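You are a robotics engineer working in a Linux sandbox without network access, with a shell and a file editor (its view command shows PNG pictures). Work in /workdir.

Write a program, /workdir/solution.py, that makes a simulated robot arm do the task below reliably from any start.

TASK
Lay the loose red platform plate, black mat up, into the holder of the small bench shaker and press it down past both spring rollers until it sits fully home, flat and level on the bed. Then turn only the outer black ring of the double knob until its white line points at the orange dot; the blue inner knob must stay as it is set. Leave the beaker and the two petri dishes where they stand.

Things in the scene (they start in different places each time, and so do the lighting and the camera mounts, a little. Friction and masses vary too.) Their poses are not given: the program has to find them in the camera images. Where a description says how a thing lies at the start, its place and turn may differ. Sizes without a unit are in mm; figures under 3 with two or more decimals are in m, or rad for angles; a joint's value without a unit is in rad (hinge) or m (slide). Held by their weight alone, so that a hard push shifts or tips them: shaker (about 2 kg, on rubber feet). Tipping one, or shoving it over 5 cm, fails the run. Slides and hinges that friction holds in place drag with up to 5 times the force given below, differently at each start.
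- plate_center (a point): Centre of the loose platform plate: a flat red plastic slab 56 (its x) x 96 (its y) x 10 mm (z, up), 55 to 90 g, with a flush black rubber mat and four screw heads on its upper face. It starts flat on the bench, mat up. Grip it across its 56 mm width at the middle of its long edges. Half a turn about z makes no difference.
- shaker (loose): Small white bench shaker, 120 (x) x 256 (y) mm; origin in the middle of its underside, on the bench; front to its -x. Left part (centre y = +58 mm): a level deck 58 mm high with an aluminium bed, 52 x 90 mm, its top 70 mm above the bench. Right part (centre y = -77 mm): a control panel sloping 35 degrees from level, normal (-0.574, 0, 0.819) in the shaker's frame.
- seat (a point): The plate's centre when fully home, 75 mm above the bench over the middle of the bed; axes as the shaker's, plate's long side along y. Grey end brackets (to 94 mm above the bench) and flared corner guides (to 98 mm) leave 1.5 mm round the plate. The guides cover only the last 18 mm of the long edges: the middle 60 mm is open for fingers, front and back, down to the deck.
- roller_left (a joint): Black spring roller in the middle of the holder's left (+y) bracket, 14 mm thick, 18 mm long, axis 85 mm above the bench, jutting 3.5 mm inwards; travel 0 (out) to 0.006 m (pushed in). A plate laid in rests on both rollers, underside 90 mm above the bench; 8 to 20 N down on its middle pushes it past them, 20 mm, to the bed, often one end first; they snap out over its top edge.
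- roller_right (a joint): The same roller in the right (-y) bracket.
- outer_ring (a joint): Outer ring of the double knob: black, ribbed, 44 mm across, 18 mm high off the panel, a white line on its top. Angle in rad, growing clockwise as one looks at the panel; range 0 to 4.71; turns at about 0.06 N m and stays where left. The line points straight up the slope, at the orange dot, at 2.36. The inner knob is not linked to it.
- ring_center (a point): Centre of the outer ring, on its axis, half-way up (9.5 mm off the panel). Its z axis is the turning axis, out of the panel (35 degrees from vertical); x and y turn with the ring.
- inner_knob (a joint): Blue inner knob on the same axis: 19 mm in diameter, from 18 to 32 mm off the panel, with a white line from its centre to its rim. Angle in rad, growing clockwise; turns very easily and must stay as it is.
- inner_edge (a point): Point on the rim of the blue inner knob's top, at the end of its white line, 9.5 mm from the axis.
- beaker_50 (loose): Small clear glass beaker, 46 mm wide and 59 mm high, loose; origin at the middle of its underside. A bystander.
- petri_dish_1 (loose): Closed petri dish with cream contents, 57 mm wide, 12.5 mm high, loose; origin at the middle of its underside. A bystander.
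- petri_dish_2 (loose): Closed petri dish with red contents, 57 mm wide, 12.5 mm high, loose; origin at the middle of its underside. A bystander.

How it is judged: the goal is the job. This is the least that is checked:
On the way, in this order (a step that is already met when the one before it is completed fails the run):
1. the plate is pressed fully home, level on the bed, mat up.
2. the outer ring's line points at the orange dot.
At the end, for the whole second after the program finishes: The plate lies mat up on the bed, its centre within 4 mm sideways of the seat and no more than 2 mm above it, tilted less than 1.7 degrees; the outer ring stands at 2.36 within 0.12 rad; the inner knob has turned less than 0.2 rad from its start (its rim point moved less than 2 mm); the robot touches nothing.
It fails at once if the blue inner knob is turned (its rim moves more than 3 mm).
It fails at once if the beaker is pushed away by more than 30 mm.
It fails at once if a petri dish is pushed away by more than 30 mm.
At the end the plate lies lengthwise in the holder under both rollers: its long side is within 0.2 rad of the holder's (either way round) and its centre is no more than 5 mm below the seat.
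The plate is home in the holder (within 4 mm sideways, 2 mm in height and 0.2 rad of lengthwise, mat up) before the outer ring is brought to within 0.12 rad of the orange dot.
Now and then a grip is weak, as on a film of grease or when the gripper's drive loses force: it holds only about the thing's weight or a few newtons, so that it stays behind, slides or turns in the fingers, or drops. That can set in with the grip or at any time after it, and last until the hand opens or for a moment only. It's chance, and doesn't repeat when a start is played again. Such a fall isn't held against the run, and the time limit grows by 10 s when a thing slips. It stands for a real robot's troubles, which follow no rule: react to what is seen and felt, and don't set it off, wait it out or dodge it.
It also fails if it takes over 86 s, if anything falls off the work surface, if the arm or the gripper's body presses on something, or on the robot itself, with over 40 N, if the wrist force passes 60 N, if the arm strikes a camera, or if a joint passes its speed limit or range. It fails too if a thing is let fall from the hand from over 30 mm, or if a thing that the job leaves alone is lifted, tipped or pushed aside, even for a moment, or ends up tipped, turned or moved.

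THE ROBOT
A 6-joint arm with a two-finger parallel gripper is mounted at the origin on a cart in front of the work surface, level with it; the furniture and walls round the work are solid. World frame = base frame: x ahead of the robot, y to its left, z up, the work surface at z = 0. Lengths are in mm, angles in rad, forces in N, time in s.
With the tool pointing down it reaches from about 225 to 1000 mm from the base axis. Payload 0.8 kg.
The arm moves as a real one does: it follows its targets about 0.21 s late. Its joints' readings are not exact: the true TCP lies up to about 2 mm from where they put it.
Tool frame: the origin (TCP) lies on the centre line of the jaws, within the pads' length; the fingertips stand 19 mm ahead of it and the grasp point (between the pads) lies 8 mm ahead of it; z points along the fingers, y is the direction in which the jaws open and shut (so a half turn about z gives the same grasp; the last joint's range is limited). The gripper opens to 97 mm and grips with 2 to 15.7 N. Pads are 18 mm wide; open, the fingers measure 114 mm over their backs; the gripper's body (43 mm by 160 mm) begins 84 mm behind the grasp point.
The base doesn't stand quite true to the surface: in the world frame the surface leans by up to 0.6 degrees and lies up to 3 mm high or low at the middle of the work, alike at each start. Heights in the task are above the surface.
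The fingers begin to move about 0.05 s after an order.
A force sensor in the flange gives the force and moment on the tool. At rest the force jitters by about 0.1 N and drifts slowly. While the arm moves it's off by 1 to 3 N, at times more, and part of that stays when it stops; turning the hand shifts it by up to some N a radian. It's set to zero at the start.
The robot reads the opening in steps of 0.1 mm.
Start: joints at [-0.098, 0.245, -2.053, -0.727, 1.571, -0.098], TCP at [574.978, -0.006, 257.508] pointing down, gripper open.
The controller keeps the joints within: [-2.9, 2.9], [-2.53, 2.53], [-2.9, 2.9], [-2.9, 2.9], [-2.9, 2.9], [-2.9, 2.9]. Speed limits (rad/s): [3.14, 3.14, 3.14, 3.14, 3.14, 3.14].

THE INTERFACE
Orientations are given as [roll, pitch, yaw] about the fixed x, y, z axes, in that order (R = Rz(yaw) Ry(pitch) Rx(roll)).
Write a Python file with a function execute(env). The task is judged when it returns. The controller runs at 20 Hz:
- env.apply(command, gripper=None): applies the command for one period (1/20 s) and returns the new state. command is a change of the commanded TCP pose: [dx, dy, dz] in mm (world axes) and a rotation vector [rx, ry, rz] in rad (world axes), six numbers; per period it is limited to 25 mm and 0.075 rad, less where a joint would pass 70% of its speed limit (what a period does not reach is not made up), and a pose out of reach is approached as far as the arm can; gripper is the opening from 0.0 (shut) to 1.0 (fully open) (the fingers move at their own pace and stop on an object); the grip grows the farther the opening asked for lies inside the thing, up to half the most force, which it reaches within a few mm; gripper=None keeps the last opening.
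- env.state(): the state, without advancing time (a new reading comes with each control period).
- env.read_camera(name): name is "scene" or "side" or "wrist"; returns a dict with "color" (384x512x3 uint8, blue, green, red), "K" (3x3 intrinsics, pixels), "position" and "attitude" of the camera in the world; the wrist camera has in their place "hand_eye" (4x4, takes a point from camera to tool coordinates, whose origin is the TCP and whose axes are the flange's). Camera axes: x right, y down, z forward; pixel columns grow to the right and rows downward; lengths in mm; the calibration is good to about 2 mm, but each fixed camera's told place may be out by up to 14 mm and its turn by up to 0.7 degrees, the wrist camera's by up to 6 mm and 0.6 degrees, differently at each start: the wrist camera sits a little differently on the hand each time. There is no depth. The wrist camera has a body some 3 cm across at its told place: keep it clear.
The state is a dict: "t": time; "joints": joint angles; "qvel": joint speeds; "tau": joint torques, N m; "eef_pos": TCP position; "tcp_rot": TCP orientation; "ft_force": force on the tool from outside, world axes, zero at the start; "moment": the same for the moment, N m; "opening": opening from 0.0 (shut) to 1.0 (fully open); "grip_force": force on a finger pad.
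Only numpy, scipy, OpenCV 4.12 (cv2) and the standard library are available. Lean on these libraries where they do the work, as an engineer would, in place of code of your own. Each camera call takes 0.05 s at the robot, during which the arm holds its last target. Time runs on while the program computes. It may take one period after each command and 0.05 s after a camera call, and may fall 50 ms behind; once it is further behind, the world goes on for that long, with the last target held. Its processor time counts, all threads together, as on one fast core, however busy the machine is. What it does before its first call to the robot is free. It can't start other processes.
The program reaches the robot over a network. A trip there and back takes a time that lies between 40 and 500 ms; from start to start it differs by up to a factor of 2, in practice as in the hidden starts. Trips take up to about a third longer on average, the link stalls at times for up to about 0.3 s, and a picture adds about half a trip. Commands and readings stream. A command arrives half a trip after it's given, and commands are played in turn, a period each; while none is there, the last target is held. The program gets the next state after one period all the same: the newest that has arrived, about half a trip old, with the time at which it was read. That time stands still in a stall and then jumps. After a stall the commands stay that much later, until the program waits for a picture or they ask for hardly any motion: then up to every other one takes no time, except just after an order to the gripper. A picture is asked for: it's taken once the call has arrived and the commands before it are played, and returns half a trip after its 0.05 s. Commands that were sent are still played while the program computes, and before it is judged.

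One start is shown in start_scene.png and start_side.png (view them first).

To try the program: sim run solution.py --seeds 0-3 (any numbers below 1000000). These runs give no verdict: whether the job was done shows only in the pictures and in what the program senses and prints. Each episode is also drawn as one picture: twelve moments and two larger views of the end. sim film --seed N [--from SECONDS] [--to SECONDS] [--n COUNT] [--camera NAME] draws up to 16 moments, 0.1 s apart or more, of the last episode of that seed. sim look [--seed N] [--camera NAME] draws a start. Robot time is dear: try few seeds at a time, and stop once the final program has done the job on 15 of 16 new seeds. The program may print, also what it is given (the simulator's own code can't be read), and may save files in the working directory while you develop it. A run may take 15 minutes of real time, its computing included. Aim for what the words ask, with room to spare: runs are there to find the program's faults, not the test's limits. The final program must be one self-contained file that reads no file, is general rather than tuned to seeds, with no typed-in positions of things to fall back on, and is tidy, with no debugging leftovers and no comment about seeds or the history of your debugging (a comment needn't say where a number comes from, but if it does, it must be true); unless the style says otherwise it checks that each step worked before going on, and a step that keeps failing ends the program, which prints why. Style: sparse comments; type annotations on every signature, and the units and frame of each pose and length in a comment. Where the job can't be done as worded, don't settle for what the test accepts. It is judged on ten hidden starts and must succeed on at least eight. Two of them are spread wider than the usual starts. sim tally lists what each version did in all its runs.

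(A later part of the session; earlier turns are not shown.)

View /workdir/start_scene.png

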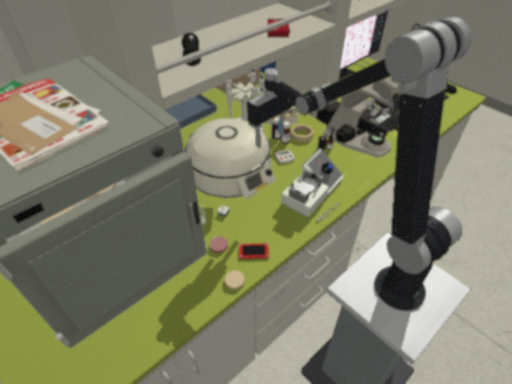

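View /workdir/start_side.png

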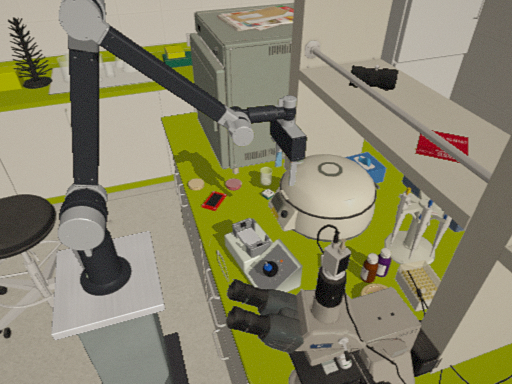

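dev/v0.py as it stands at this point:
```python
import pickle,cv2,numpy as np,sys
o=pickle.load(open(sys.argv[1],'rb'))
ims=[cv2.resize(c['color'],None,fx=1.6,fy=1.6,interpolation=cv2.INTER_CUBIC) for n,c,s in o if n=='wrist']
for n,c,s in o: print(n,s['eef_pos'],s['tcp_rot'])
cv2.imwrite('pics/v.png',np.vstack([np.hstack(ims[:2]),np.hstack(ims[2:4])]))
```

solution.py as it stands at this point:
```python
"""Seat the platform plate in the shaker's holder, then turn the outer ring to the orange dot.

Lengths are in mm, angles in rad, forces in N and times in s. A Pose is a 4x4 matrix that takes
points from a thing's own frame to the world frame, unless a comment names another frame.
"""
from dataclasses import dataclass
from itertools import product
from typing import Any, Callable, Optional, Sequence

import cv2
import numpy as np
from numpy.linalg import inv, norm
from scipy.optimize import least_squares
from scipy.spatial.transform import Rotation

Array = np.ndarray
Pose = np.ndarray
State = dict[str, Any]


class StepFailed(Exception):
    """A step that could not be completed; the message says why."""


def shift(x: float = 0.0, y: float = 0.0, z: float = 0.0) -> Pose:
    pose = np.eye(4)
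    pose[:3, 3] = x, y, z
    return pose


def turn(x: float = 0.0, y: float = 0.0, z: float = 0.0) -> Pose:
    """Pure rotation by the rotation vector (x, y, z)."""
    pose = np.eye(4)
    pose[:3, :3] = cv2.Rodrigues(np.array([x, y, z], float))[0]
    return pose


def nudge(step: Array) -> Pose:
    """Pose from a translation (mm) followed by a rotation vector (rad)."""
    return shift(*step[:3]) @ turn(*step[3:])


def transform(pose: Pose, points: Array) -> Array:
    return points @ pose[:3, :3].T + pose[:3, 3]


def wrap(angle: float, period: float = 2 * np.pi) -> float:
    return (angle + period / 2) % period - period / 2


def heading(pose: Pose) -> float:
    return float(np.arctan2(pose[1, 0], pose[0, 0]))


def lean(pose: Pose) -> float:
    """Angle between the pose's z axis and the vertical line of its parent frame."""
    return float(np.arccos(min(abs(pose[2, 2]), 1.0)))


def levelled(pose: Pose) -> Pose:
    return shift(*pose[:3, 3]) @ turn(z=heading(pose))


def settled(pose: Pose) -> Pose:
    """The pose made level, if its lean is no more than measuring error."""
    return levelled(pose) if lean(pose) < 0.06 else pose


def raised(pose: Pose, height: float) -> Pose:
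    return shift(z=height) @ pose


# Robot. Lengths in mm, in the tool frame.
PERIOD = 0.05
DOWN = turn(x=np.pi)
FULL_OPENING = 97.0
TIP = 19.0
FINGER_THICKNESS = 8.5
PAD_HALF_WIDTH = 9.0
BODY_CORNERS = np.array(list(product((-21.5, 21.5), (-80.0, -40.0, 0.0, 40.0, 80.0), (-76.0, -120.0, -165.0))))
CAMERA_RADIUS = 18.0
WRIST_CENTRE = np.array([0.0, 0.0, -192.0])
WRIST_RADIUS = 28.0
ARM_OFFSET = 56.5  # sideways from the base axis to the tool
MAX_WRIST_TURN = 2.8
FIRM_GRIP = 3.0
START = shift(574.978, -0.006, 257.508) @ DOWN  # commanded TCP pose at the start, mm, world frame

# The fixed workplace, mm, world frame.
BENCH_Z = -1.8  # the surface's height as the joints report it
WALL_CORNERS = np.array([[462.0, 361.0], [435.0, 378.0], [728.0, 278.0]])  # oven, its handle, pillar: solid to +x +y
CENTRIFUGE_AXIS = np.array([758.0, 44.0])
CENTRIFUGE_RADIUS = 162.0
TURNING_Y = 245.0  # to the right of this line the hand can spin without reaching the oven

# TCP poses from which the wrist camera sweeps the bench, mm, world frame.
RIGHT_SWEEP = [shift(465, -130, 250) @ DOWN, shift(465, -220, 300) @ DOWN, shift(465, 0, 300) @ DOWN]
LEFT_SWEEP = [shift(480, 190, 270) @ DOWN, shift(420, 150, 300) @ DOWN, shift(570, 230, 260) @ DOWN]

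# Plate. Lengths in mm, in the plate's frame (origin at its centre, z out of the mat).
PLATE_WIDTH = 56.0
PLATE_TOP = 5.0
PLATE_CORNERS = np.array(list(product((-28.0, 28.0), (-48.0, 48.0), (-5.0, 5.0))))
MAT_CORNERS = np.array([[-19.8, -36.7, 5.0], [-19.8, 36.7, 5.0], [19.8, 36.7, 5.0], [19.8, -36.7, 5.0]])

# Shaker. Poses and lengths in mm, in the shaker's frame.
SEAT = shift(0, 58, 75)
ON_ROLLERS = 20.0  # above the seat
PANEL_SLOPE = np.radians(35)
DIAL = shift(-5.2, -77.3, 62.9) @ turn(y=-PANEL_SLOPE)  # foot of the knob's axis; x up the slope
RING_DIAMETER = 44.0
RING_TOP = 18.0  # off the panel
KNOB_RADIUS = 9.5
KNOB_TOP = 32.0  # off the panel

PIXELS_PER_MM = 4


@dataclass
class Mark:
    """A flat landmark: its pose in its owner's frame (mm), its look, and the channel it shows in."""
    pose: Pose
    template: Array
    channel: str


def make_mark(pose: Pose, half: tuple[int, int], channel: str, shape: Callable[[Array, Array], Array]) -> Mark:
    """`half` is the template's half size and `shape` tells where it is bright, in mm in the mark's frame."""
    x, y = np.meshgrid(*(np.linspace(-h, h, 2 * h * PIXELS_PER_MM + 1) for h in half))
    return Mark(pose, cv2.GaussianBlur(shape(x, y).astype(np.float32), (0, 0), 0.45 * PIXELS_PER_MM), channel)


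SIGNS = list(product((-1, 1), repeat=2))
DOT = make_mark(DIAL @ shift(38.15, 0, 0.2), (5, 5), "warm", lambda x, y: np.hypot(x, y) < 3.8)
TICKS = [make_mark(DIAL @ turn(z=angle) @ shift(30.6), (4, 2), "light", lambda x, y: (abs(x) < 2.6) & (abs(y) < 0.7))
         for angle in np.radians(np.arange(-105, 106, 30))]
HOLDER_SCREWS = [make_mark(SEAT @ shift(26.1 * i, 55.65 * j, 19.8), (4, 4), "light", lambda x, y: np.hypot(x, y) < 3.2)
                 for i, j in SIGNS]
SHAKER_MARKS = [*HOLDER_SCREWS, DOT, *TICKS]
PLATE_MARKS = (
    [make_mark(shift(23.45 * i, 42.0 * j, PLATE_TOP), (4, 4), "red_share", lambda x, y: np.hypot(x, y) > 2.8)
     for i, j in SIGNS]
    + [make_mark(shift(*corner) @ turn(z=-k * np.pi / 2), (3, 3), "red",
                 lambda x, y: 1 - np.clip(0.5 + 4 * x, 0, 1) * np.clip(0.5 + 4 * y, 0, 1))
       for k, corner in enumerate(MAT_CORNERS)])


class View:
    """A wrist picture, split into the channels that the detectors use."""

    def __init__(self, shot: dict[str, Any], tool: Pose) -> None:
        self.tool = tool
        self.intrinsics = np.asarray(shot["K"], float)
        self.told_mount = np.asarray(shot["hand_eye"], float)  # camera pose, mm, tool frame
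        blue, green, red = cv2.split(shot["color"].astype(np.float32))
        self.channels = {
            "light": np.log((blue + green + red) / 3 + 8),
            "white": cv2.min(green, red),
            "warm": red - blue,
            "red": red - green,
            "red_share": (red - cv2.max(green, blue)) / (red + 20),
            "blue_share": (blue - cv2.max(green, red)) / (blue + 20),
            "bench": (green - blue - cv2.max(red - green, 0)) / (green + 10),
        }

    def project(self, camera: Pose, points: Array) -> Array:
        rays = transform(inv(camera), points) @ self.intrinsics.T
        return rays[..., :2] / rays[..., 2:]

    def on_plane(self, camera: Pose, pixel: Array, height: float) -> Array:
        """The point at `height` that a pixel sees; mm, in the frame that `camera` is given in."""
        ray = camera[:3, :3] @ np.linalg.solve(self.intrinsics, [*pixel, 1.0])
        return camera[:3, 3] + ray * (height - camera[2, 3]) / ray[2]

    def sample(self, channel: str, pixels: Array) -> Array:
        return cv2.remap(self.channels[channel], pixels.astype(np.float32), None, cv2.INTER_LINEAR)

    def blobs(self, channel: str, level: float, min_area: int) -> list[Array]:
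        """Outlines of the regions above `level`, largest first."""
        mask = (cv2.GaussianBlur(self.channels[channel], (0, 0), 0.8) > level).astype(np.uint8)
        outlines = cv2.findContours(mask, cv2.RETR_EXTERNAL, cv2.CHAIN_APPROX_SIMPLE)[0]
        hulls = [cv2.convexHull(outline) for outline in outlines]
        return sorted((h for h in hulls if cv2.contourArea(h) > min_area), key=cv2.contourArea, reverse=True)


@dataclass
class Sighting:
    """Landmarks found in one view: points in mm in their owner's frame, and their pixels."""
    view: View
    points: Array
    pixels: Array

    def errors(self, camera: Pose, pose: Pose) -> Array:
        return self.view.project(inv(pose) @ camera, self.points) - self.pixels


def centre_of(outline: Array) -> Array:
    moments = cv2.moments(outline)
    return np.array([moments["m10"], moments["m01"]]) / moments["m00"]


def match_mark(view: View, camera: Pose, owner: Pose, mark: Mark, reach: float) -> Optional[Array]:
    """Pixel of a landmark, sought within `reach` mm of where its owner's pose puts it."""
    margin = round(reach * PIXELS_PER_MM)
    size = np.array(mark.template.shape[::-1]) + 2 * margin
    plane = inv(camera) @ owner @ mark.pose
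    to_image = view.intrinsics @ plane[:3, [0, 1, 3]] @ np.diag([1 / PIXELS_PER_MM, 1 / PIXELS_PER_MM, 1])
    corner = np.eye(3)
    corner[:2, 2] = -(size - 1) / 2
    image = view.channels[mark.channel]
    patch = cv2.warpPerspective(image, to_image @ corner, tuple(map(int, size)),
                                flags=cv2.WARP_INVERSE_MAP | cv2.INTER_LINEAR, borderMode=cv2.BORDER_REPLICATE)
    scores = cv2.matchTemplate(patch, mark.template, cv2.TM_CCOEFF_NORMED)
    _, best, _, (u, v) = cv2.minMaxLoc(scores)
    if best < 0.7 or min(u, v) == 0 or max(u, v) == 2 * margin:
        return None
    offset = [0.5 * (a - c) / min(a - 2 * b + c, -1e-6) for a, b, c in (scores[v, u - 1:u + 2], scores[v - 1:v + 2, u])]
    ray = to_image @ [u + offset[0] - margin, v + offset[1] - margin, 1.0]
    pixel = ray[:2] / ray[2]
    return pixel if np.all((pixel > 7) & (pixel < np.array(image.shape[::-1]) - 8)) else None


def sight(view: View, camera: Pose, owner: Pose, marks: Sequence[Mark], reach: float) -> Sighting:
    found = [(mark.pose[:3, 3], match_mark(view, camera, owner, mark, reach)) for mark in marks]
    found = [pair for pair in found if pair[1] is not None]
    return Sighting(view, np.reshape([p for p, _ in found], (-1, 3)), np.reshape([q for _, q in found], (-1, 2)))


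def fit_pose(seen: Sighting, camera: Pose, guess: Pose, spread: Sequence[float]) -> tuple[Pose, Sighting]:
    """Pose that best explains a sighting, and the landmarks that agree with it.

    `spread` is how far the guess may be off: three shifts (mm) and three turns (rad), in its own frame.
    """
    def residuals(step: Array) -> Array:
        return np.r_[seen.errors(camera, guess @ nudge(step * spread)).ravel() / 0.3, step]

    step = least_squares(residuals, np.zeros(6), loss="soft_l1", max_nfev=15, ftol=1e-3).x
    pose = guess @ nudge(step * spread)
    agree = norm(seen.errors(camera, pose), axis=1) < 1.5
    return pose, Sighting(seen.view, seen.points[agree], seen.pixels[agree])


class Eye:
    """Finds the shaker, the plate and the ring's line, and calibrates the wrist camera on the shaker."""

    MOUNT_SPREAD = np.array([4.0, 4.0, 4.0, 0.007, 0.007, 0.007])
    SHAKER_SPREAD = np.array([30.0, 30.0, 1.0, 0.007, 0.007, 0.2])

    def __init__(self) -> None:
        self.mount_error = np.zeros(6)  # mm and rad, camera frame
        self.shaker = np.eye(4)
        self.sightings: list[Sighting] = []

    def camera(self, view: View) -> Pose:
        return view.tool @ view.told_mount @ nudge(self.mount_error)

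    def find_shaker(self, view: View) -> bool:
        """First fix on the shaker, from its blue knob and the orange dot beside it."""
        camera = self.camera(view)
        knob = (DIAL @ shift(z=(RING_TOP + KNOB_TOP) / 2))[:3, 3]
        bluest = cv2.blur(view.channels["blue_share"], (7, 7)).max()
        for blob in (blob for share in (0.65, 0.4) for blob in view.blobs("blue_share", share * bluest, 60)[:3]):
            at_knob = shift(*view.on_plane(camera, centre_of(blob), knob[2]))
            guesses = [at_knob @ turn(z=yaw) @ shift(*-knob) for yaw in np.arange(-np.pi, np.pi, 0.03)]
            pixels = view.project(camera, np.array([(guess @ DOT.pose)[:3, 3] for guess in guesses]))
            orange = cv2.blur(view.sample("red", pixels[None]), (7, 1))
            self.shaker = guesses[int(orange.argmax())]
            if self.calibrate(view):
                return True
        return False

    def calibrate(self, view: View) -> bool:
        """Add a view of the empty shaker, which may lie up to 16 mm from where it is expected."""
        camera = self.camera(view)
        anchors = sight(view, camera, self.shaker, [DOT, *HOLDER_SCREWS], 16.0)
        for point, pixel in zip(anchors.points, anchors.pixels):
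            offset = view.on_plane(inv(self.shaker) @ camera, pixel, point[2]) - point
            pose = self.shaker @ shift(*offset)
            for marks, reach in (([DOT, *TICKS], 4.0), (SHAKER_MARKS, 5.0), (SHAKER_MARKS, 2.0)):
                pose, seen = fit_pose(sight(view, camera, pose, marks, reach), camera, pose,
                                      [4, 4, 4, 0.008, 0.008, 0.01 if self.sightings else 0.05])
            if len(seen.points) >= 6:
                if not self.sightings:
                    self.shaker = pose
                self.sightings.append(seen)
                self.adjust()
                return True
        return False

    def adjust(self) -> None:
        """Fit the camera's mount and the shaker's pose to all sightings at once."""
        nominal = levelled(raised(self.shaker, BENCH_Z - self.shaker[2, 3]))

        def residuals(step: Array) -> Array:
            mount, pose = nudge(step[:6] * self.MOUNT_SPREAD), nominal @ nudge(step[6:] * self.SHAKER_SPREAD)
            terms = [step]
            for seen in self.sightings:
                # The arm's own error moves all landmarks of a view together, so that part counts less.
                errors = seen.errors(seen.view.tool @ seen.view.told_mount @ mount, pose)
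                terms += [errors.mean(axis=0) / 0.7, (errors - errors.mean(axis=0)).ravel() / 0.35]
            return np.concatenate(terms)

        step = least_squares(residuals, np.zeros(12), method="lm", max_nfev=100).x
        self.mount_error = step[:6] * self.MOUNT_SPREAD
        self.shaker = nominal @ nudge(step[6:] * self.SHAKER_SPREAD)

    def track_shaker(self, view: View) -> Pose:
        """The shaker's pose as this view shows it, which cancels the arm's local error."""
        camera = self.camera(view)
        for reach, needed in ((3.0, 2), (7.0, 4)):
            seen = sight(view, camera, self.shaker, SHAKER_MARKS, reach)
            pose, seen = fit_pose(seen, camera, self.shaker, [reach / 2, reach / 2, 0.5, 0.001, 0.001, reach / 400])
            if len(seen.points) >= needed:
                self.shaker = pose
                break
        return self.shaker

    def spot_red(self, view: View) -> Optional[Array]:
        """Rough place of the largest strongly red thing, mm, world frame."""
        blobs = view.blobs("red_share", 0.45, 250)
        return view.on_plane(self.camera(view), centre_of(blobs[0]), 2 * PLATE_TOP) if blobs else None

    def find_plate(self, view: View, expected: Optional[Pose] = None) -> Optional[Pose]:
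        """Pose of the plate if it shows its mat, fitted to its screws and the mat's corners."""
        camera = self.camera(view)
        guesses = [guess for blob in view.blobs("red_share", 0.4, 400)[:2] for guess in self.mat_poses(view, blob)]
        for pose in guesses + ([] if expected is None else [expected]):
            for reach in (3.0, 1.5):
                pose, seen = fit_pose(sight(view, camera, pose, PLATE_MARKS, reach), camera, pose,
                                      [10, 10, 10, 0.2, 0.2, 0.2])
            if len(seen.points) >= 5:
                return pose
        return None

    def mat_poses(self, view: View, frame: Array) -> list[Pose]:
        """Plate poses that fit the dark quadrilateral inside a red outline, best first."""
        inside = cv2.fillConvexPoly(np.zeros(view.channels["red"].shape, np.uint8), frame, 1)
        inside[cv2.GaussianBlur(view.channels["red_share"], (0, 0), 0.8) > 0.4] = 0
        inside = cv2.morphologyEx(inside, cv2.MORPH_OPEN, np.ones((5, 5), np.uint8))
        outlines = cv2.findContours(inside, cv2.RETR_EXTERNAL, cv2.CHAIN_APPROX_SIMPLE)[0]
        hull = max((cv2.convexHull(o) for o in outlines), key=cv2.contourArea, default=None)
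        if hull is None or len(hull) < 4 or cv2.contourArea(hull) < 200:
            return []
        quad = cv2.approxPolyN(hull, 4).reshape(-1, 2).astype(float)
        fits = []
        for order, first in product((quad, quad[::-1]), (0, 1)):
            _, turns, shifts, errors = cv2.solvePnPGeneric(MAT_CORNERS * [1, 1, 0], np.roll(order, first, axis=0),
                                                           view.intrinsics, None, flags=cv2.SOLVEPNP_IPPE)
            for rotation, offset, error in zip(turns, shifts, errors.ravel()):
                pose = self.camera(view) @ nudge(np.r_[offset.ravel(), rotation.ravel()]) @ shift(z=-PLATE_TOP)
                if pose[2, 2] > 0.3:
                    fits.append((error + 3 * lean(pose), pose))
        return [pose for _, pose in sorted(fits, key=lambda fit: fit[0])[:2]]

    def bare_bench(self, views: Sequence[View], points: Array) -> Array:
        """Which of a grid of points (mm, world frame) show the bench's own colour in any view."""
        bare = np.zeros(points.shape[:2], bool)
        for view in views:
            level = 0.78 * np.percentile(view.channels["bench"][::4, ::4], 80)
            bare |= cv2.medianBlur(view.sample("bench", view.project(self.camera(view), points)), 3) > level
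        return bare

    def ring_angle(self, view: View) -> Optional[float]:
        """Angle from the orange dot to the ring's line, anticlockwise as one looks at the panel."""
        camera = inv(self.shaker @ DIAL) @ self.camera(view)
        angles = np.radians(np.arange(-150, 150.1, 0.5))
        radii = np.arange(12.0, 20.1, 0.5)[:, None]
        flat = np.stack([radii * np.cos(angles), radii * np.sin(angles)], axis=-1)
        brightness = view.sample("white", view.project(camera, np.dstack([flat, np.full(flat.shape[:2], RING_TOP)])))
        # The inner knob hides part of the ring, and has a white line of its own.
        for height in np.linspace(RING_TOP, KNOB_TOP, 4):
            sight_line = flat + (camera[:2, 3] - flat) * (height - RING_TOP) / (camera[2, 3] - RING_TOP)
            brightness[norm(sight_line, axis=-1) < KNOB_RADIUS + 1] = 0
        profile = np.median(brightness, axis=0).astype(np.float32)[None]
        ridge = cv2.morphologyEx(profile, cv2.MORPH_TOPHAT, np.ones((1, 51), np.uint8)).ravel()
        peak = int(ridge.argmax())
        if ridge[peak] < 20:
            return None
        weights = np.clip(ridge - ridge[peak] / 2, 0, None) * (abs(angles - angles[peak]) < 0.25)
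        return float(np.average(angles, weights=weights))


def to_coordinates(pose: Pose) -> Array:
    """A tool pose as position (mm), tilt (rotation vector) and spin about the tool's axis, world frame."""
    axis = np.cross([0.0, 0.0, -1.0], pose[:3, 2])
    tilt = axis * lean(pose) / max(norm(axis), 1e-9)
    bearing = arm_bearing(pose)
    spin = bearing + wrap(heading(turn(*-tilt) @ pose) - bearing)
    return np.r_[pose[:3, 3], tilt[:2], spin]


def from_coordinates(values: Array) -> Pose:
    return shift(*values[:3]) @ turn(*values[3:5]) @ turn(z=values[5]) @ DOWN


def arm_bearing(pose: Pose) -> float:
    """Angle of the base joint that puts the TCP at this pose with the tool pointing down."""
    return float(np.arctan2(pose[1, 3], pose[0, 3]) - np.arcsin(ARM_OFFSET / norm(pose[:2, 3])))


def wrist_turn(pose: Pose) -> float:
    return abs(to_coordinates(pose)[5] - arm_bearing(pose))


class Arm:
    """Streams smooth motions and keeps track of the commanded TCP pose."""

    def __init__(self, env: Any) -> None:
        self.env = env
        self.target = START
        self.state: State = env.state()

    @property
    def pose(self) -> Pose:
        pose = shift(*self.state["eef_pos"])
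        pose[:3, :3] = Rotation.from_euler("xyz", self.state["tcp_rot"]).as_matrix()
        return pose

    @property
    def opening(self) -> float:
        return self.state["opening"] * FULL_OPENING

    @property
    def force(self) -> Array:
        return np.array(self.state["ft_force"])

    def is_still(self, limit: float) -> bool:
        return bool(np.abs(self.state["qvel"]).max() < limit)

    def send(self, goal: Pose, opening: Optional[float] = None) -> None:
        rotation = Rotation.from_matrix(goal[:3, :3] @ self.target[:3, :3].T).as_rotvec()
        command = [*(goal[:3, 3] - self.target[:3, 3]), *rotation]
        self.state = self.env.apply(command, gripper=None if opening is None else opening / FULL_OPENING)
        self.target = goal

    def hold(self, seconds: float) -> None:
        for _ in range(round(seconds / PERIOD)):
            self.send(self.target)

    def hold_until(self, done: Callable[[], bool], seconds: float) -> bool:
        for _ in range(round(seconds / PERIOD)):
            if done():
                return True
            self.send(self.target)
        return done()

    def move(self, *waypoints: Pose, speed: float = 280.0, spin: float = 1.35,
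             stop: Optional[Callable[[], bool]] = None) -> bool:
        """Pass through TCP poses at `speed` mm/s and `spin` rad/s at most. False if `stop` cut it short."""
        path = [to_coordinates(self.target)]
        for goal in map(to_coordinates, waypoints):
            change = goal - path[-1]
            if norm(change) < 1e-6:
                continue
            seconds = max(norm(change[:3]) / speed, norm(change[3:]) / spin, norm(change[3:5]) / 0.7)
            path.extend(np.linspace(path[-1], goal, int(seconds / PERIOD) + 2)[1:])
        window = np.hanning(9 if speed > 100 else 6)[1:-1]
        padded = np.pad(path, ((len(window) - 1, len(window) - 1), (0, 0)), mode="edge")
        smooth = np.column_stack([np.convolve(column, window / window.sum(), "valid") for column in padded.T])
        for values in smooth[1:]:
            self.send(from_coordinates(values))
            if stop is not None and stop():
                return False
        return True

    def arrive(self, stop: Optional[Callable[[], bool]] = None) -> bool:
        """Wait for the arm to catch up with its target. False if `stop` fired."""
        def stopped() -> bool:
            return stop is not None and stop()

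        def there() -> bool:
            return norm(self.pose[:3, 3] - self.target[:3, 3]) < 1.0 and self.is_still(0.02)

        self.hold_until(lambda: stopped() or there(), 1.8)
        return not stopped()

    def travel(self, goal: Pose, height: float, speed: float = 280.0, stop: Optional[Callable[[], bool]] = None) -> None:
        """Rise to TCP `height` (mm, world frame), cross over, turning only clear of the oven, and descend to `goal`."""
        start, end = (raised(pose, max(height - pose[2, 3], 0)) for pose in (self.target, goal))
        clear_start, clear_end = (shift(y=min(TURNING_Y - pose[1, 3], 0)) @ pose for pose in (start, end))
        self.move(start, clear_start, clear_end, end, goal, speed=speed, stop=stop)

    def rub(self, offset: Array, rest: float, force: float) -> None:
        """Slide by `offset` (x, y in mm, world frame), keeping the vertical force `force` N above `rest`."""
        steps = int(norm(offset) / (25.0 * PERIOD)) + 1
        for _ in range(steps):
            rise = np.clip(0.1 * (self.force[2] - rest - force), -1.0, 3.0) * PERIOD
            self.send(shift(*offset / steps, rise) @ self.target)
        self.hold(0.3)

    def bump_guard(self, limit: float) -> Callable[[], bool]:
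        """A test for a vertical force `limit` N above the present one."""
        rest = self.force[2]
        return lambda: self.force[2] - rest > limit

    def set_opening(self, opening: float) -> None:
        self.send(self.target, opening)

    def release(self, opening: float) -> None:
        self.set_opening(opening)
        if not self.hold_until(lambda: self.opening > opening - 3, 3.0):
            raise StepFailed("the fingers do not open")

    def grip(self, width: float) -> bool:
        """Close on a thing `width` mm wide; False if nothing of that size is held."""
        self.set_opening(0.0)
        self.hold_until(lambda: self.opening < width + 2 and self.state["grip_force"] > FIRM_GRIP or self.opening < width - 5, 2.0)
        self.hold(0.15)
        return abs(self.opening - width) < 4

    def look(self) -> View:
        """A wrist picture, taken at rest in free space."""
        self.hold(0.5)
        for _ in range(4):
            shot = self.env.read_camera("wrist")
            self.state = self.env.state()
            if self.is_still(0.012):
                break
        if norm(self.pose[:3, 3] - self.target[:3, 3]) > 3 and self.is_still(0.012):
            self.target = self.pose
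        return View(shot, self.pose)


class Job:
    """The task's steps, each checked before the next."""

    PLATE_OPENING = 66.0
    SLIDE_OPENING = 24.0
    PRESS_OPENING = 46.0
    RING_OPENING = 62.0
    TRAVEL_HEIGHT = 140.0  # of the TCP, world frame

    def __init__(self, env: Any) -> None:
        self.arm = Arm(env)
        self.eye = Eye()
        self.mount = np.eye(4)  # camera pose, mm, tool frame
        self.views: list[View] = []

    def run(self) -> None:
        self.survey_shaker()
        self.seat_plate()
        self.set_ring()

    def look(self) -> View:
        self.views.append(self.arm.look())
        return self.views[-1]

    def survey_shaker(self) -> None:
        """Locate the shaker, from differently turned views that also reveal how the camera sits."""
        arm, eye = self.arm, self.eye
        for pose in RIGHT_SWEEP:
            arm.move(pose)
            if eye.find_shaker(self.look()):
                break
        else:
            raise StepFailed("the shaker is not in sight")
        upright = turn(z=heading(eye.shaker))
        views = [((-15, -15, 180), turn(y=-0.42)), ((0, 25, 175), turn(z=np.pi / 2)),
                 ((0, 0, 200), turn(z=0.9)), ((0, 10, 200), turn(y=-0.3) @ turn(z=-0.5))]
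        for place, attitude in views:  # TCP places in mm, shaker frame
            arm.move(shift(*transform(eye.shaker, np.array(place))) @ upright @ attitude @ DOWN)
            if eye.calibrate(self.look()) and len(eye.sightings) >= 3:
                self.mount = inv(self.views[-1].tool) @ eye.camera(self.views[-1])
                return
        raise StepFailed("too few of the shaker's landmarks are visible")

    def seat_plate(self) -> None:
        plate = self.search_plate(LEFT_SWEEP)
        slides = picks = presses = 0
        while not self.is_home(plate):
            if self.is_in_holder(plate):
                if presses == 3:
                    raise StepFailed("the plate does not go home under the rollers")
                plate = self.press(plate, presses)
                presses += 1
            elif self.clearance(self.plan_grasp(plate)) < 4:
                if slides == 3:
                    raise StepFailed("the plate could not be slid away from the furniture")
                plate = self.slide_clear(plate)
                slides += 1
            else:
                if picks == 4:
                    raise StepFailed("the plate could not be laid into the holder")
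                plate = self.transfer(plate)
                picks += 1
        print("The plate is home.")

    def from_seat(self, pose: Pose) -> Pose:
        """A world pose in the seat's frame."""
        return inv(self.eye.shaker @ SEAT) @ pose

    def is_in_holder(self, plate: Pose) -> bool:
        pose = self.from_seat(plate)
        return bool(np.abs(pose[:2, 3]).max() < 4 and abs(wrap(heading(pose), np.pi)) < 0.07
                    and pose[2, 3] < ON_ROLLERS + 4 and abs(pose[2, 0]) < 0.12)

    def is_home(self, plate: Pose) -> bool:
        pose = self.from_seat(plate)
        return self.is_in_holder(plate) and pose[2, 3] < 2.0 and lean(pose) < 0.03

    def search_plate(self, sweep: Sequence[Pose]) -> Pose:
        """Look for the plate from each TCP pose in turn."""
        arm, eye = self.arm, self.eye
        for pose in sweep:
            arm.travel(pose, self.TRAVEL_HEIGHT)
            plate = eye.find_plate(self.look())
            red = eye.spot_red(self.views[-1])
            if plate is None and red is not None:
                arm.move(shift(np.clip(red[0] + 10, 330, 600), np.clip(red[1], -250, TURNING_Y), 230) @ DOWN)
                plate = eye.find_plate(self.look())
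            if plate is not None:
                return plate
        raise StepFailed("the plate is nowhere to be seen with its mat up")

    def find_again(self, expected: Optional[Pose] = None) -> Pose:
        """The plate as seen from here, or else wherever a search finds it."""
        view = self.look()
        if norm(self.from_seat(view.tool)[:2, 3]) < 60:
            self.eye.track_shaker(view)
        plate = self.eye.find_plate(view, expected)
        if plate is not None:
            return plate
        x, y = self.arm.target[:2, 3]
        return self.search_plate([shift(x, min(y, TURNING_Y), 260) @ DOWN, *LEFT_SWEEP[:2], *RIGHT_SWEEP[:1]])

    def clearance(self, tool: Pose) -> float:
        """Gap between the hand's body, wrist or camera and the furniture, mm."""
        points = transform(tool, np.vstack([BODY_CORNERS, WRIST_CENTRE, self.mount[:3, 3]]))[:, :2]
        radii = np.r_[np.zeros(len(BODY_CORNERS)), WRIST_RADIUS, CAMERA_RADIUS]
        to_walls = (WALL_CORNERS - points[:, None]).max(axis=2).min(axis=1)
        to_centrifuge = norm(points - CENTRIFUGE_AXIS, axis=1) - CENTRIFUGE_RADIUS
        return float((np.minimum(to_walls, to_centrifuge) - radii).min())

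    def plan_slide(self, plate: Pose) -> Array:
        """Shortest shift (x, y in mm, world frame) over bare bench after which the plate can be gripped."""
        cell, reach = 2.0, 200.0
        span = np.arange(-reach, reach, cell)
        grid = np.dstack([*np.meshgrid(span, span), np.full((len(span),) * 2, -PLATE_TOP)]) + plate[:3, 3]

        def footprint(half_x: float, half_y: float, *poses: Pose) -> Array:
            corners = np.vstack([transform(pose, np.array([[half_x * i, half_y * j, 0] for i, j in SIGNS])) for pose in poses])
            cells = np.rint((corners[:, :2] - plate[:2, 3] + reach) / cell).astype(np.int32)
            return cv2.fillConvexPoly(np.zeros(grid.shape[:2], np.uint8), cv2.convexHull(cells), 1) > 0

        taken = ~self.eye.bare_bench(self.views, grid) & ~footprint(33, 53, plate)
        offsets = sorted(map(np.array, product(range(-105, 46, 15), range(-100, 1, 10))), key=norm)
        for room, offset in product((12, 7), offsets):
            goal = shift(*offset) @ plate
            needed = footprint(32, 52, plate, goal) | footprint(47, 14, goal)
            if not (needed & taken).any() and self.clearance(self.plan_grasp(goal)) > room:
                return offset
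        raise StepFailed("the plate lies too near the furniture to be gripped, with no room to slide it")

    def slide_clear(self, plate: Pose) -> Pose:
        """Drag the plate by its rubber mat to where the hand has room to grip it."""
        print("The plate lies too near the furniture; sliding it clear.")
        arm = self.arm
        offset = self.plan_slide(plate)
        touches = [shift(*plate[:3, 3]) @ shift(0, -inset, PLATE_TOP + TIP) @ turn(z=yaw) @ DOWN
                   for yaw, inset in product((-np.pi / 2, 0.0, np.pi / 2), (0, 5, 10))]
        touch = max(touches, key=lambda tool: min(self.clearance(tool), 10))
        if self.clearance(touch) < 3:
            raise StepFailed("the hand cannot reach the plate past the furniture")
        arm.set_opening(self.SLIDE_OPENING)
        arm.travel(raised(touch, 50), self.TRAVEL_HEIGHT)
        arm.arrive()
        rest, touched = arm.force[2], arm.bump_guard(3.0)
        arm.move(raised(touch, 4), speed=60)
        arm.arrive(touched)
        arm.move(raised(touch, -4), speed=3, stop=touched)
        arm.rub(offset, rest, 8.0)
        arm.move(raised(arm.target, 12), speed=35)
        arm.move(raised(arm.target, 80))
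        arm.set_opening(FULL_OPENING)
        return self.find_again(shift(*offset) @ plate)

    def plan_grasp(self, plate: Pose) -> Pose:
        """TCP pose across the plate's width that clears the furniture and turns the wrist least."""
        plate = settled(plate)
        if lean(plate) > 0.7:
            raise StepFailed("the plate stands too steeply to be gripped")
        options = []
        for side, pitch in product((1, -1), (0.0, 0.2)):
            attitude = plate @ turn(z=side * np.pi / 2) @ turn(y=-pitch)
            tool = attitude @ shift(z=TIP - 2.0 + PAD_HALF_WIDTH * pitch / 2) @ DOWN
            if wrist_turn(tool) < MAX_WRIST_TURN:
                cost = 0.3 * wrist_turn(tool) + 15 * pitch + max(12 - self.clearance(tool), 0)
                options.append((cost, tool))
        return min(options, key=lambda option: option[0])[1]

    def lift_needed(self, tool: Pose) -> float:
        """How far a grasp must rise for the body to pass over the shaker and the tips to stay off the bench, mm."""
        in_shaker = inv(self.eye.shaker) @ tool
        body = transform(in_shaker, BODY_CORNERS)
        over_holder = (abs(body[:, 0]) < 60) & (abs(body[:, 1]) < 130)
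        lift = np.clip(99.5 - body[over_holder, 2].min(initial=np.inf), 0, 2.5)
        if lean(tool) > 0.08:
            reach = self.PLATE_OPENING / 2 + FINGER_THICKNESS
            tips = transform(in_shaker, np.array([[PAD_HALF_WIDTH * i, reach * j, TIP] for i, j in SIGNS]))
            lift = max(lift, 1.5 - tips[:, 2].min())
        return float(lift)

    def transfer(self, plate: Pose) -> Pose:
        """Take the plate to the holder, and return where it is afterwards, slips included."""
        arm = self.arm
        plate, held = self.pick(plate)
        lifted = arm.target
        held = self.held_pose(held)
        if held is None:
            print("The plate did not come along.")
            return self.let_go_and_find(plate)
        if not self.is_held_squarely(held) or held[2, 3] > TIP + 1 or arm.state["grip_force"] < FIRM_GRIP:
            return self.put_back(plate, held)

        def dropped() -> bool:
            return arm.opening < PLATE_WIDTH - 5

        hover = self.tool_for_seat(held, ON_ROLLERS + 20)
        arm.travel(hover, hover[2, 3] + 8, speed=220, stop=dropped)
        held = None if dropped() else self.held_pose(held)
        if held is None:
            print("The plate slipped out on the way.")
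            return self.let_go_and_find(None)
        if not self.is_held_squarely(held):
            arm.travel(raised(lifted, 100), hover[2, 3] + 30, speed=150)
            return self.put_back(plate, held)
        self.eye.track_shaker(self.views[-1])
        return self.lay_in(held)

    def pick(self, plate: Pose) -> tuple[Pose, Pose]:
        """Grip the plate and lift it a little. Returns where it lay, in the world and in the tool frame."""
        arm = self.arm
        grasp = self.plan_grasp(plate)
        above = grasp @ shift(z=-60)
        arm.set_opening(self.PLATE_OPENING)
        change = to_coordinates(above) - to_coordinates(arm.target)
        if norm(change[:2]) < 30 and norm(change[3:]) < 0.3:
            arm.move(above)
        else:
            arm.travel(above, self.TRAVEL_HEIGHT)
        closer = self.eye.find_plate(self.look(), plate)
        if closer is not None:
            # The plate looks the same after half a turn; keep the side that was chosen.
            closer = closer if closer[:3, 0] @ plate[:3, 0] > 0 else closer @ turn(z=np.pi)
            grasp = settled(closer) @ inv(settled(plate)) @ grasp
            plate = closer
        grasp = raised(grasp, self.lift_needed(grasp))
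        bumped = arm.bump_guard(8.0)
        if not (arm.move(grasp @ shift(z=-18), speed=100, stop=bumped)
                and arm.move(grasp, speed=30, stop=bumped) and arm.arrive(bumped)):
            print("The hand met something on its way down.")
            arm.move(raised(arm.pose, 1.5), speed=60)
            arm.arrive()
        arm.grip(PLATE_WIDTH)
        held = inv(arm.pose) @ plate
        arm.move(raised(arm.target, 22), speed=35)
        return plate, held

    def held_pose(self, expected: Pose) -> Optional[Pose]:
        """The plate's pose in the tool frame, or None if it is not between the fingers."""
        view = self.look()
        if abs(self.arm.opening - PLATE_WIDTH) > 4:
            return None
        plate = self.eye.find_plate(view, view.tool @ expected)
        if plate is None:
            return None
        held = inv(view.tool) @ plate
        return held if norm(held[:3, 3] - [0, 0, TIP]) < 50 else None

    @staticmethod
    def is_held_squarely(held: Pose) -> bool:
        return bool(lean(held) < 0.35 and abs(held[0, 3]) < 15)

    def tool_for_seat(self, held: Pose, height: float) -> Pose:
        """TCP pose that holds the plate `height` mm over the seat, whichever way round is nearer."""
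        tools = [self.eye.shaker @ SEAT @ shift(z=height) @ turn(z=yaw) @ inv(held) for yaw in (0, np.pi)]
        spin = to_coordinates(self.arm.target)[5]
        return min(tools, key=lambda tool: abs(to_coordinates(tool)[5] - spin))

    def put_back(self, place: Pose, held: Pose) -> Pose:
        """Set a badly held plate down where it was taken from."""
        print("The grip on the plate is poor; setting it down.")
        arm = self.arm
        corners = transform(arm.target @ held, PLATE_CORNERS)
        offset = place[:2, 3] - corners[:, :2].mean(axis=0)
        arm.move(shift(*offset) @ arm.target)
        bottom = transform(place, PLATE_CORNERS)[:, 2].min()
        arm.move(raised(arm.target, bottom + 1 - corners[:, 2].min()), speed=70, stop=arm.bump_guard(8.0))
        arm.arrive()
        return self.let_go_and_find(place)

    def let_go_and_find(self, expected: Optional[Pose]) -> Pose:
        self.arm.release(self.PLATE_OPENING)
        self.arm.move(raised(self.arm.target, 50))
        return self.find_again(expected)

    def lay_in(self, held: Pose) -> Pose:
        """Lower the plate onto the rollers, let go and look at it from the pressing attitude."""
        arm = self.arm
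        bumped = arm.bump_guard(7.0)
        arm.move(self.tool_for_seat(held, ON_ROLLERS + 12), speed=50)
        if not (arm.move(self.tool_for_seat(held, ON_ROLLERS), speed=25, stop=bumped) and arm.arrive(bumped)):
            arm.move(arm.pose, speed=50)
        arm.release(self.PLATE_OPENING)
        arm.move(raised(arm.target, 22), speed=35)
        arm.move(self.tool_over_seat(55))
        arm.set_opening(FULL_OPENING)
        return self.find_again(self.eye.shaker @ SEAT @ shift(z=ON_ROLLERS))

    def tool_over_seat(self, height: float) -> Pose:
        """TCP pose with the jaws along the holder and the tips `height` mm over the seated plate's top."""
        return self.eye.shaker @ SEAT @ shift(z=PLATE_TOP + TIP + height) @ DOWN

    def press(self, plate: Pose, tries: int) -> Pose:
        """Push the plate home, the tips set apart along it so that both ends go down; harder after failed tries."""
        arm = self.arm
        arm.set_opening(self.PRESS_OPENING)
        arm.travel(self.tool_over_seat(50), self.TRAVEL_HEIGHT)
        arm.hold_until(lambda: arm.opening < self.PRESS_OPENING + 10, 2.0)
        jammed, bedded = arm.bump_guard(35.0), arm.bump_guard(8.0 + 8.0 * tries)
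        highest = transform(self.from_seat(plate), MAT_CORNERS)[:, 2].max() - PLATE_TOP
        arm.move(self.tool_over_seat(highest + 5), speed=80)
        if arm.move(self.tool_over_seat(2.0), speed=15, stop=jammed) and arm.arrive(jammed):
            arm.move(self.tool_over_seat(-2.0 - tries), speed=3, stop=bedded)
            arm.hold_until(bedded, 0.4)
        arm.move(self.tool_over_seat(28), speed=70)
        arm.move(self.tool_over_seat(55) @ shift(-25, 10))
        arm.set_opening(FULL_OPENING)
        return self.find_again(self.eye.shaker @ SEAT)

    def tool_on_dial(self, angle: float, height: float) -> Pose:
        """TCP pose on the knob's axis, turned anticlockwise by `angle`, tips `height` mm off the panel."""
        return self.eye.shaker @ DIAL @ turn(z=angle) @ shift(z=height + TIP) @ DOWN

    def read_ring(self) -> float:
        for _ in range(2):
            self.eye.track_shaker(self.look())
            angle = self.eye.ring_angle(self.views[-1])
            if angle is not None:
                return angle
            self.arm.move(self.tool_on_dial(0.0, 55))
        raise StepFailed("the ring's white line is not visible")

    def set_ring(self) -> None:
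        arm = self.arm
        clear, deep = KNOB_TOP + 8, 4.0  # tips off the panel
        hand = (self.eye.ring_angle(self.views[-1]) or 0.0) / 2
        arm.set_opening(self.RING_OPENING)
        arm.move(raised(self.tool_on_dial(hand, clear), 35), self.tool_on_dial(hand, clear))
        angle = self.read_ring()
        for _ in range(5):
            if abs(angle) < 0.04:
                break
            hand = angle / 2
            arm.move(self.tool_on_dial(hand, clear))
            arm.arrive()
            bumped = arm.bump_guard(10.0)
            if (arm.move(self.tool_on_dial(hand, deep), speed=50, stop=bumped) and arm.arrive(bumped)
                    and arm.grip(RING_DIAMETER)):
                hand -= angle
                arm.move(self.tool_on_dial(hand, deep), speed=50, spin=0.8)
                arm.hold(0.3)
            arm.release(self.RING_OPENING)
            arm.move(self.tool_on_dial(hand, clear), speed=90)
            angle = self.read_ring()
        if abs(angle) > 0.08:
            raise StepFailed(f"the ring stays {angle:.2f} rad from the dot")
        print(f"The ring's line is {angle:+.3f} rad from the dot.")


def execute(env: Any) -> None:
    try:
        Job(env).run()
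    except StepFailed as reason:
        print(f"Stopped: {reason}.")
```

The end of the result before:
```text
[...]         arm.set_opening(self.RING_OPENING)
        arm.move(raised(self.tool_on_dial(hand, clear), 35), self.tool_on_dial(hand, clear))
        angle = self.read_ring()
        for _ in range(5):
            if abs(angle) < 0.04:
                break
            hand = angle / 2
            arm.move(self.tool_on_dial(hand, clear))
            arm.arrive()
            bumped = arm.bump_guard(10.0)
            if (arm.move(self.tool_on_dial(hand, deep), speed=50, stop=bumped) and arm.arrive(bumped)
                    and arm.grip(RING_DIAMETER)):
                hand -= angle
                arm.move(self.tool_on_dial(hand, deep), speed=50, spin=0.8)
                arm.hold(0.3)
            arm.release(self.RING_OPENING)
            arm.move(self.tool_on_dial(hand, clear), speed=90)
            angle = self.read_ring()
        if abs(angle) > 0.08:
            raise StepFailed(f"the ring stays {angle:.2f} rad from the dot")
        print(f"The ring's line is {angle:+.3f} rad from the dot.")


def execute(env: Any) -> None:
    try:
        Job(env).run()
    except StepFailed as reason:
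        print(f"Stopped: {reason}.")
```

```bash
cd /workdir; python3 - <<'E'
s=open('solution.py').read()
def rep(a,b,n=1):
    global s
    assert s.count(a)==1,a
    s=s.replace(a,b)
rep('''    def travel(self, goal: Pose, height: float, speed: float = 280.0, stop: Optional[Callable[[], bool]] = None) -> None:
''','''    def travel(self, goal: Pose, height: float, speed: float = 280.0,
               stop: Optional[Callable[[], bool]] = None) -> None:
''')
rep('''        self.set_opening(0.0)
        self.hold_until(lambda: self.opening < width + 2 and self.state["grip_force"] > FIRM_GRIP or self.opening < width - 5, 2.0)
''','''        def closed() -> bool:
            return self.opening < width - 5 or (self.opening < width + 2 and self.state["grip_force"] > FIRM_GRIP)

        self.set_opening(0.0)
        self.hold_until(closed, 2.0)
''')
rep('''            corners = np.vstack([transform(pose, np.array([[half_x * i, half_y * j, 0] for i, j in SIGNS])) for pose in poses])
''','''            """Grid cells swept by a rectangle (half sizes in mm, plate frame) between the poses."""
            rectangle = np.array([[half_x * i, half_y * j, 0] for i, j in SIGNS])
            corners = np.vstack([transform(pose, rectangle) for pose in poses])
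''')
rep("        cell, reach = 2.0, 200.0\n","        cell, reach = 2.0, 200.0  # mm\n")
rep("            needed = footprint(32, 52, plate, goal) | footprint(47, 14, goal)\n","            needed = footprint(32, 52, plate, goal) | footprint(47, 14, goal)  # the plate's way, then the fingers\n")
rep("arm.bump_guard(35.0)","arm.bump_guard(27.0 + 4.0 * tries)")
rep("speed=15, stop=jammed","speed=12, stop=jammed")
rep("    PLATE_OPENING = 66.0\n","    # Gaps between the pads, mm.\n    PLATE_OPENING = 66.0\n")
rep("# of the TCP, world frame","# of the TCP, mm, world frame")
rep("4.0  # tips off the panel","4.0  # fingertips off the panel, mm")
rep("ON_ROLLERS = 20.0  # above the seat","ON_ROLLERS = 20.0  # the laid-in plate's height above the seat")
rep("PERIOD = 0.05\n","PERIOD = 0.05  # s\n")
rep("TIP = 19.0\n","TIP = 19.0  # fingertips ahead of the TCP\n")
rep("MAX_WRIST_TURN = 2.8\nFIRM_GRIP = 3.0\n","MAX_WRIST_TURN = 2.8  # rad\nFIRM_GRIP = 3.0  # N on a pad\n")
rep("WALL_CORNERS = np.array([[462.0, 361.0], [435.0, 378.0], [728.0, 278.0]])  # oven, its handle, pillar: solid to +x +y\n","# Keep-out zones that reach from these corners towards +x and +y: the oven, its door handle, the pillar.\nWALL_CORNERS = np.array([[462.0, 361.0], [435.0, 378.0], [728.0, 278.0]])\n")
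rep("    MOUNT_SPREAD =","    # How far each may be off: three shifts (mm) and three turns (rad), in its own frame.\n    MOUNT_SPREAD =")
rep('''        print("The plate is home.")
''','''        seated = self.from_seat(plate)
        print(f"The plate is home: {seated[2, 3]:+.1f} mm over the seat, tilted {np.degrees(lean(seated)):.1f} deg.")
''')
rep('''    def set_ring(self) -> None:
''','''    def set_ring(self) -> None:
        """Turn the ring by what the camera shows to be missing, until its line points at the dot."""
''')
rep('''    def seat_plate(self) -> None:
''','''    def seat_plate(self) -> None:
        """Do whatever the plate's last seen pose calls for, until it is seen to be home."""
''')
rep("        clear, deep =","        clear, deep =")
open('solution.py','w').write(s)
E
awk 'length>120' solution.py; python3 -m py_compile solution.py; sim run solution.py --seeds 1000-1007
```

```text
seed 1000: ran (37.99 s, 0.05 s of it while the program computed)
  peaks (forces smoothed over 0.04 s; joint_speed as a share of its limit): {'wrist_N': 13.26, 'joint_speed': 0.6}
  printed:
    The plate is home: +0.2 mm over the seat, tilted 0.3 deg.
    The ring's line is +0.012 rad from the dot.
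seed 1001: ran (39.0 s)
  peaks (forces smoothed over 0.04 s; joint_speed as a share of its limit): {'wrist_N': 10.91, 'joint_speed': 0.57}
  printed:
    The plate is home: +0.1 mm over the seat, tilted 0.3 deg.
    The ring's line is +0.013 rad from the dot.
seed 1002: ran (37.88 s)
  peaks (forces smoothed over 0.04 s; joint_speed as a share of its limit): {'wrist_N': 11.81, 'joint_speed': 0.56}
  printed:
    The plate is home: -0.1 mm over the seat, tilted 0.3 deg.
    The ring's line is +0.016 rad from the dot.
seed 1003: ran (38.51 s)
  peaks (forces smoothed over 0.04 s; joint_speed as a share of its limit): {'wrist_N': 15.5, 'joint_speed': 0.58}
  printed:
    The plate is home: -0.2 mm over the seat, tilted 0.4 deg.
    The ring's line is +0.014 rad from the dot.
seed 1004: ran (37.16 s)
  peaks (forces smoothed over 0.04 s; joint_speed as a share of its limit): {'wrist_N': 11.7, 'joint_speed': 0.54}
  printed:
    The plate is home: +0.4 mm over the seat, tilted 0.0 deg.
    The ring's line is +0.017 rad from the dot.
seed 1005: ran (38.58 s)
  peaks (forces smoothed over 0.04 s; joint_speed as a share of its limit): {'wrist_N': 16.79, 'joint_speed': 0.57}
  printed:
    The plate is home: +0.4 mm over the seat, tilted 0.3 deg.
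    The ring's line is +0.013 rad from the dot.
seed 1006: ran (38.16 s)
  peaks (forces smoothed over 0.04 s; joint_speed as a share of its limit): {'wrist_N': 13.5, 'joint_speed': 0.58}
  printed:
    The plate is home: -0.2 mm over the seat, tilted 0.3 deg.
    The ring's line is +0.015 rad from the dot.
seed 1007: ran (37.23 s)
  peaks (forces smoothed over 0.04 s; joint_speed as a share of its limit): {'wrist_N': 13.06, 'joint_speed': 0.58}
  printed:
    The plate is home: -0.0 mm over the seat, tilted 0.0 deg.
    The ring's line is +0.009 rad from the dot.
seed 1000 drawn, picture: /workdir/pics/film_40_1000.png
seed 1001 drawn, picture: /workdir/pics/film_40_1001.png
seed 1002 drawn, picture: /workdir/pics/film_40_1002.png
seed 1003 drawn, picture: /workdir/pics/film_40_1003.png
seed 1004 drawn, picture: /workdir/pics/film_40_1004.png
seed 1005 drawn, picture: /workdir/pics/film_40_1005.png
seed 1006 drawn, picture: /workdir/pics/film_40_1006.png
seed 1007 drawn, picture: /workdir/pics/film_40_1007.png
8 run
```

```bash
cd /workdir; sim run solution.py --seeds 1008-1015 | grep -v drawn; python3 - <<'E'
import cv2,numpy as np,glob
ims=[]
for s in range(1000,1016):
    f=glob.glob(f'pics/film_*_{s}.png')[0]; im=cv2.imread(f)[675:,:]
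    a=im[120:450,0:420]; b=cv2.resize(im[150:400,760:1060],(396,330))
    t=np.hstack([a,b]); cv2.putText(t,str(s),(5,22),0,.8,(255,255,255),2); ims.append(cv2.resize(t,None,fx=.62,fy=.62,interpolation=cv2.INTER_AREA))
cv2.imwrite('pics/v.png',np.vstack([np.hstack(ims[i:i+4]) for i in range(0,16,4)]))
E
sim tally | tail -20
```

View /workdir/pics/v.png

```text
seed 1008: ran (37.97 s)
  peaks (forces smoothed over 0.04 s; joint_speed as a share of its limit): {'wrist_N': 16.07, 'joint_speed': 0.57}
  printed:
    The plate is home: +0.5 mm over the seat, tilted 0.3 deg.
    The ring's line is +0.012 rad from the dot.
seed 1009: ran (39.48 s)
  peaks (forces smoothed over 0.04 s; joint_speed as a share of its limit): {'wrist_N': 13.79, 'joint_speed': 0.56}
  printed:
    The plate is home: +0.1 mm over the seat, tilted 0.1 deg.
    The ring's line is +0.014 rad from the dot.
seed 1010: ran (37.46 s, 0.06 s of it while the program computed)
  peaks (forces smoothed over 0.04 s; joint_speed as a share of its limit): {'wrist_N': 14.72, 'joint_speed': 0.59}
  printed:
    The plate is home: -0.0 mm over the seat, tilted 0.2 deg.
    The ring's line is +0.014 rad from the dot.
seed 1011: ran (45.08 s)
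  peaks (forces smoothed over 0.04 s; joint_speed as a share of its limit): {'wrist_N': 12.31, 'joint_speed': 0.57}
  printed:
    The plate did not come along.
    The plate is home: +0.2 mm over the seat, tilted 0.0 deg.
    The ring's line is +0.013 rad from the dot.
seed 1012: ran (48.64 s)
  peaks (forces smoothed over 0.04 s; joint_speed as a share of its limit): {'wrist_N': 17.48, 'joint_speed': 0.56}
  printed:
    The plate lies too near the furniture; sliding it clear.
    The plate is home: -0.0 mm over the seat, tilted 0.2 deg.
    The ring's line is +0.022 rad from the dot.
seed 1013: ran (39.6 s)
  peaks (forces smoothed over 0.04 s; joint_speed as a share of its limit): {'wrist_N': 10.74, 'joint_speed': 0.54}
  printed:
    The plate is home: -0.2 mm over the seat, tilted 0.1 deg.
    The ring's line is +0.018 rad from the dot.
seed 1014: ran (36.49 s)
  peaks (forces smoothed over 0.04 s; joint_speed as a share of its limit): {'wrist_N': 15.04, 'joint_speed': 0.58}
  printed:
    The plate is home: -0.0 mm over the seat, tilted 0.2 deg.
    The ring's line is +0.013 rad from the dot.
seed 1015: ran (38.34 s, 0.05 s of it while the program computed)
  peaks (forces smoothed over 0.04 s; joint_speed as a share of its limit): {'wrist_N': 14.14, 'joint_speed': 0.56}
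  printed:
    The plate is home: -0.4 mm over the seat, tilted 0.3 deg.
    The ring's line is +0.016 rad from the dot.
8 run
version 1, dev/p0.py: 1 runs, on seeds 0; peak wrist force 1 N, highest fall 0 mm, largest shift of a thing to be left alone 0 mm
version 2, dev/p1.py: 3 runs, on seeds 1,10-11; peak wrist force 1 N, highest fall 0 mm, largest shift of a thing to be left alone 0 mm
version 3, dev/dbg.py: 1 runs, on seeds 1; peak wrist force 18 N, highest fall 1 mm, largest shift of a thing to be left alone 0 mm
version 4, dev/dbg.py: 4 runs, on seeds 0,8,16,60; peak wrist force 41 N, highest fall 1 mm, largest shift of a thing to be left alone 0 mm
version 5, dev/dbg.py: 4 runs, on seeds 0,30,75,92; peak wrist force 19 N, highest fall 0 mm, largest shift of a thing to be left alone 0 mm
version 6, dev/dbg.py: 8 runs, on seeds 25,31,43,52,72,80,89,135; peak wrist force 14 N, highest fall 1 mm, largest shift of a thing to be left alone 0 mm
version 7, dev/dbg.py: 4 runs, on seeds 8,43,89,135; peak wrist force 16 N, highest fall 45 mm, largest shift of a thing to be left alone 0 mm
version 8, dev/dbg.py: 4 runs, on seeds 8,43,89,135; peak wrist force 14 N, highest fall 1 mm, largest shift of a thing to be left alone 0 mm
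version 9, dev/dbg.py: 3 runs, on seeds 43,89,135; peak wrist force 24 N, highest fall 23 mm, largest shift of a thing to be left alone 0 mm
version 10, solution.py as it stands: 16 runs, on seeds 1000-1015; peak wrist force 18 N, highest fall 1 mm, largest shift of a thing to be left alone 0 mm
```

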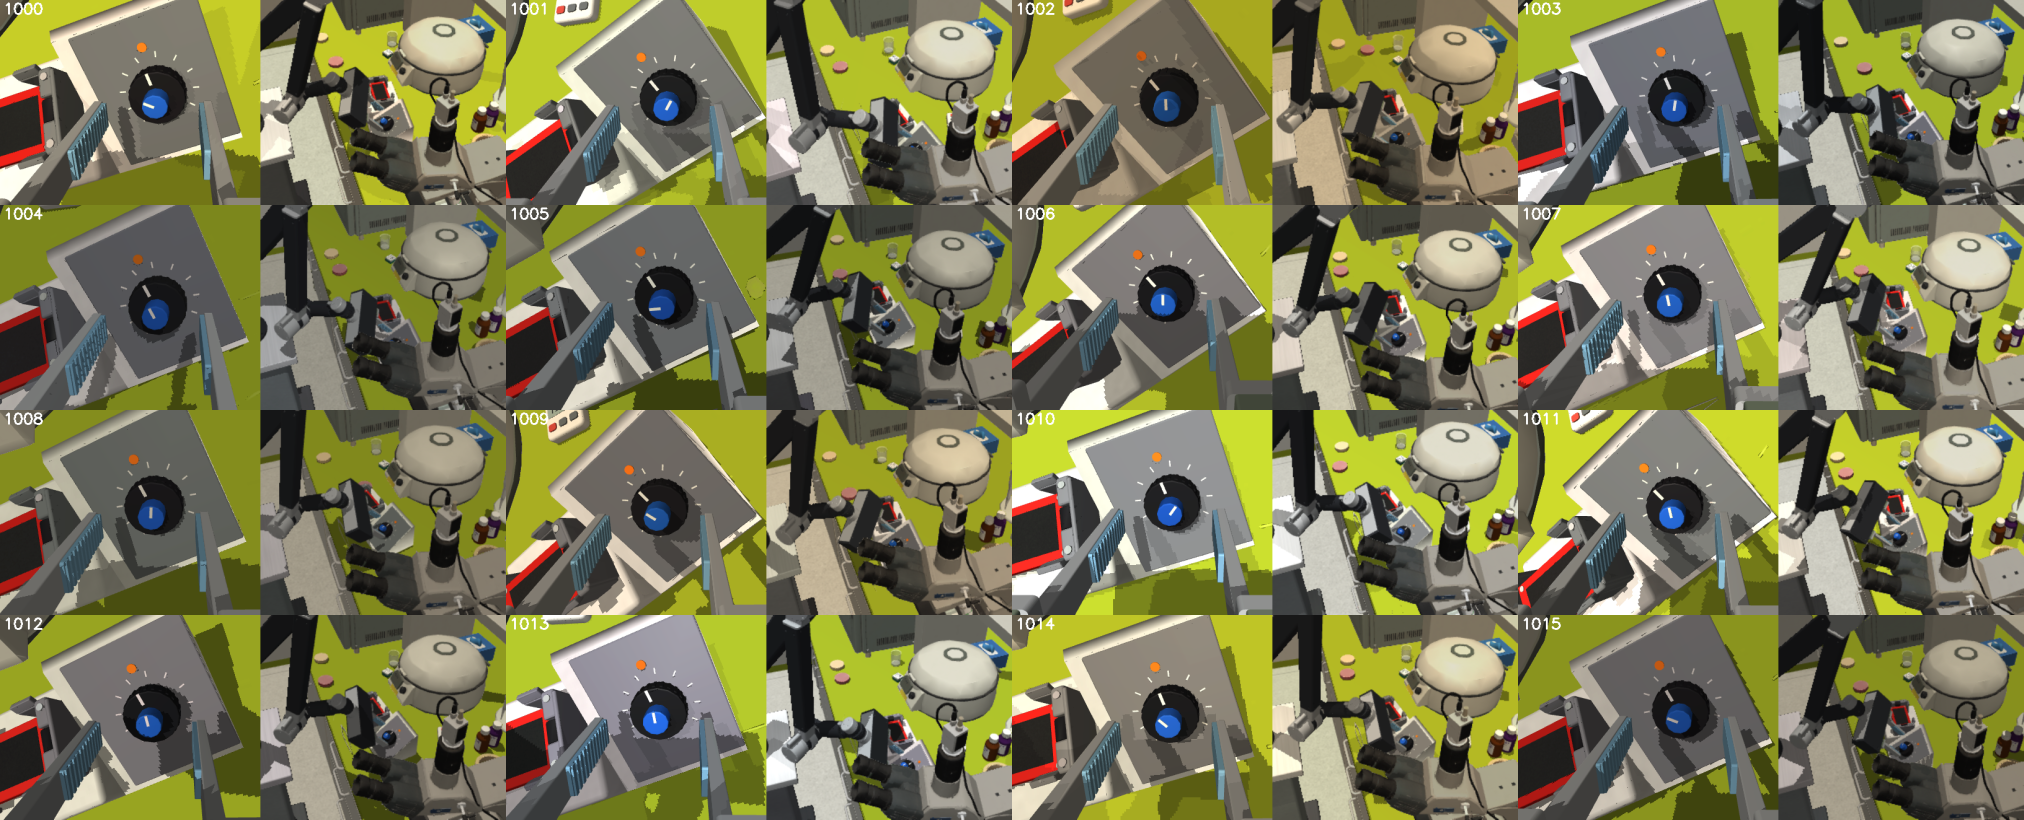

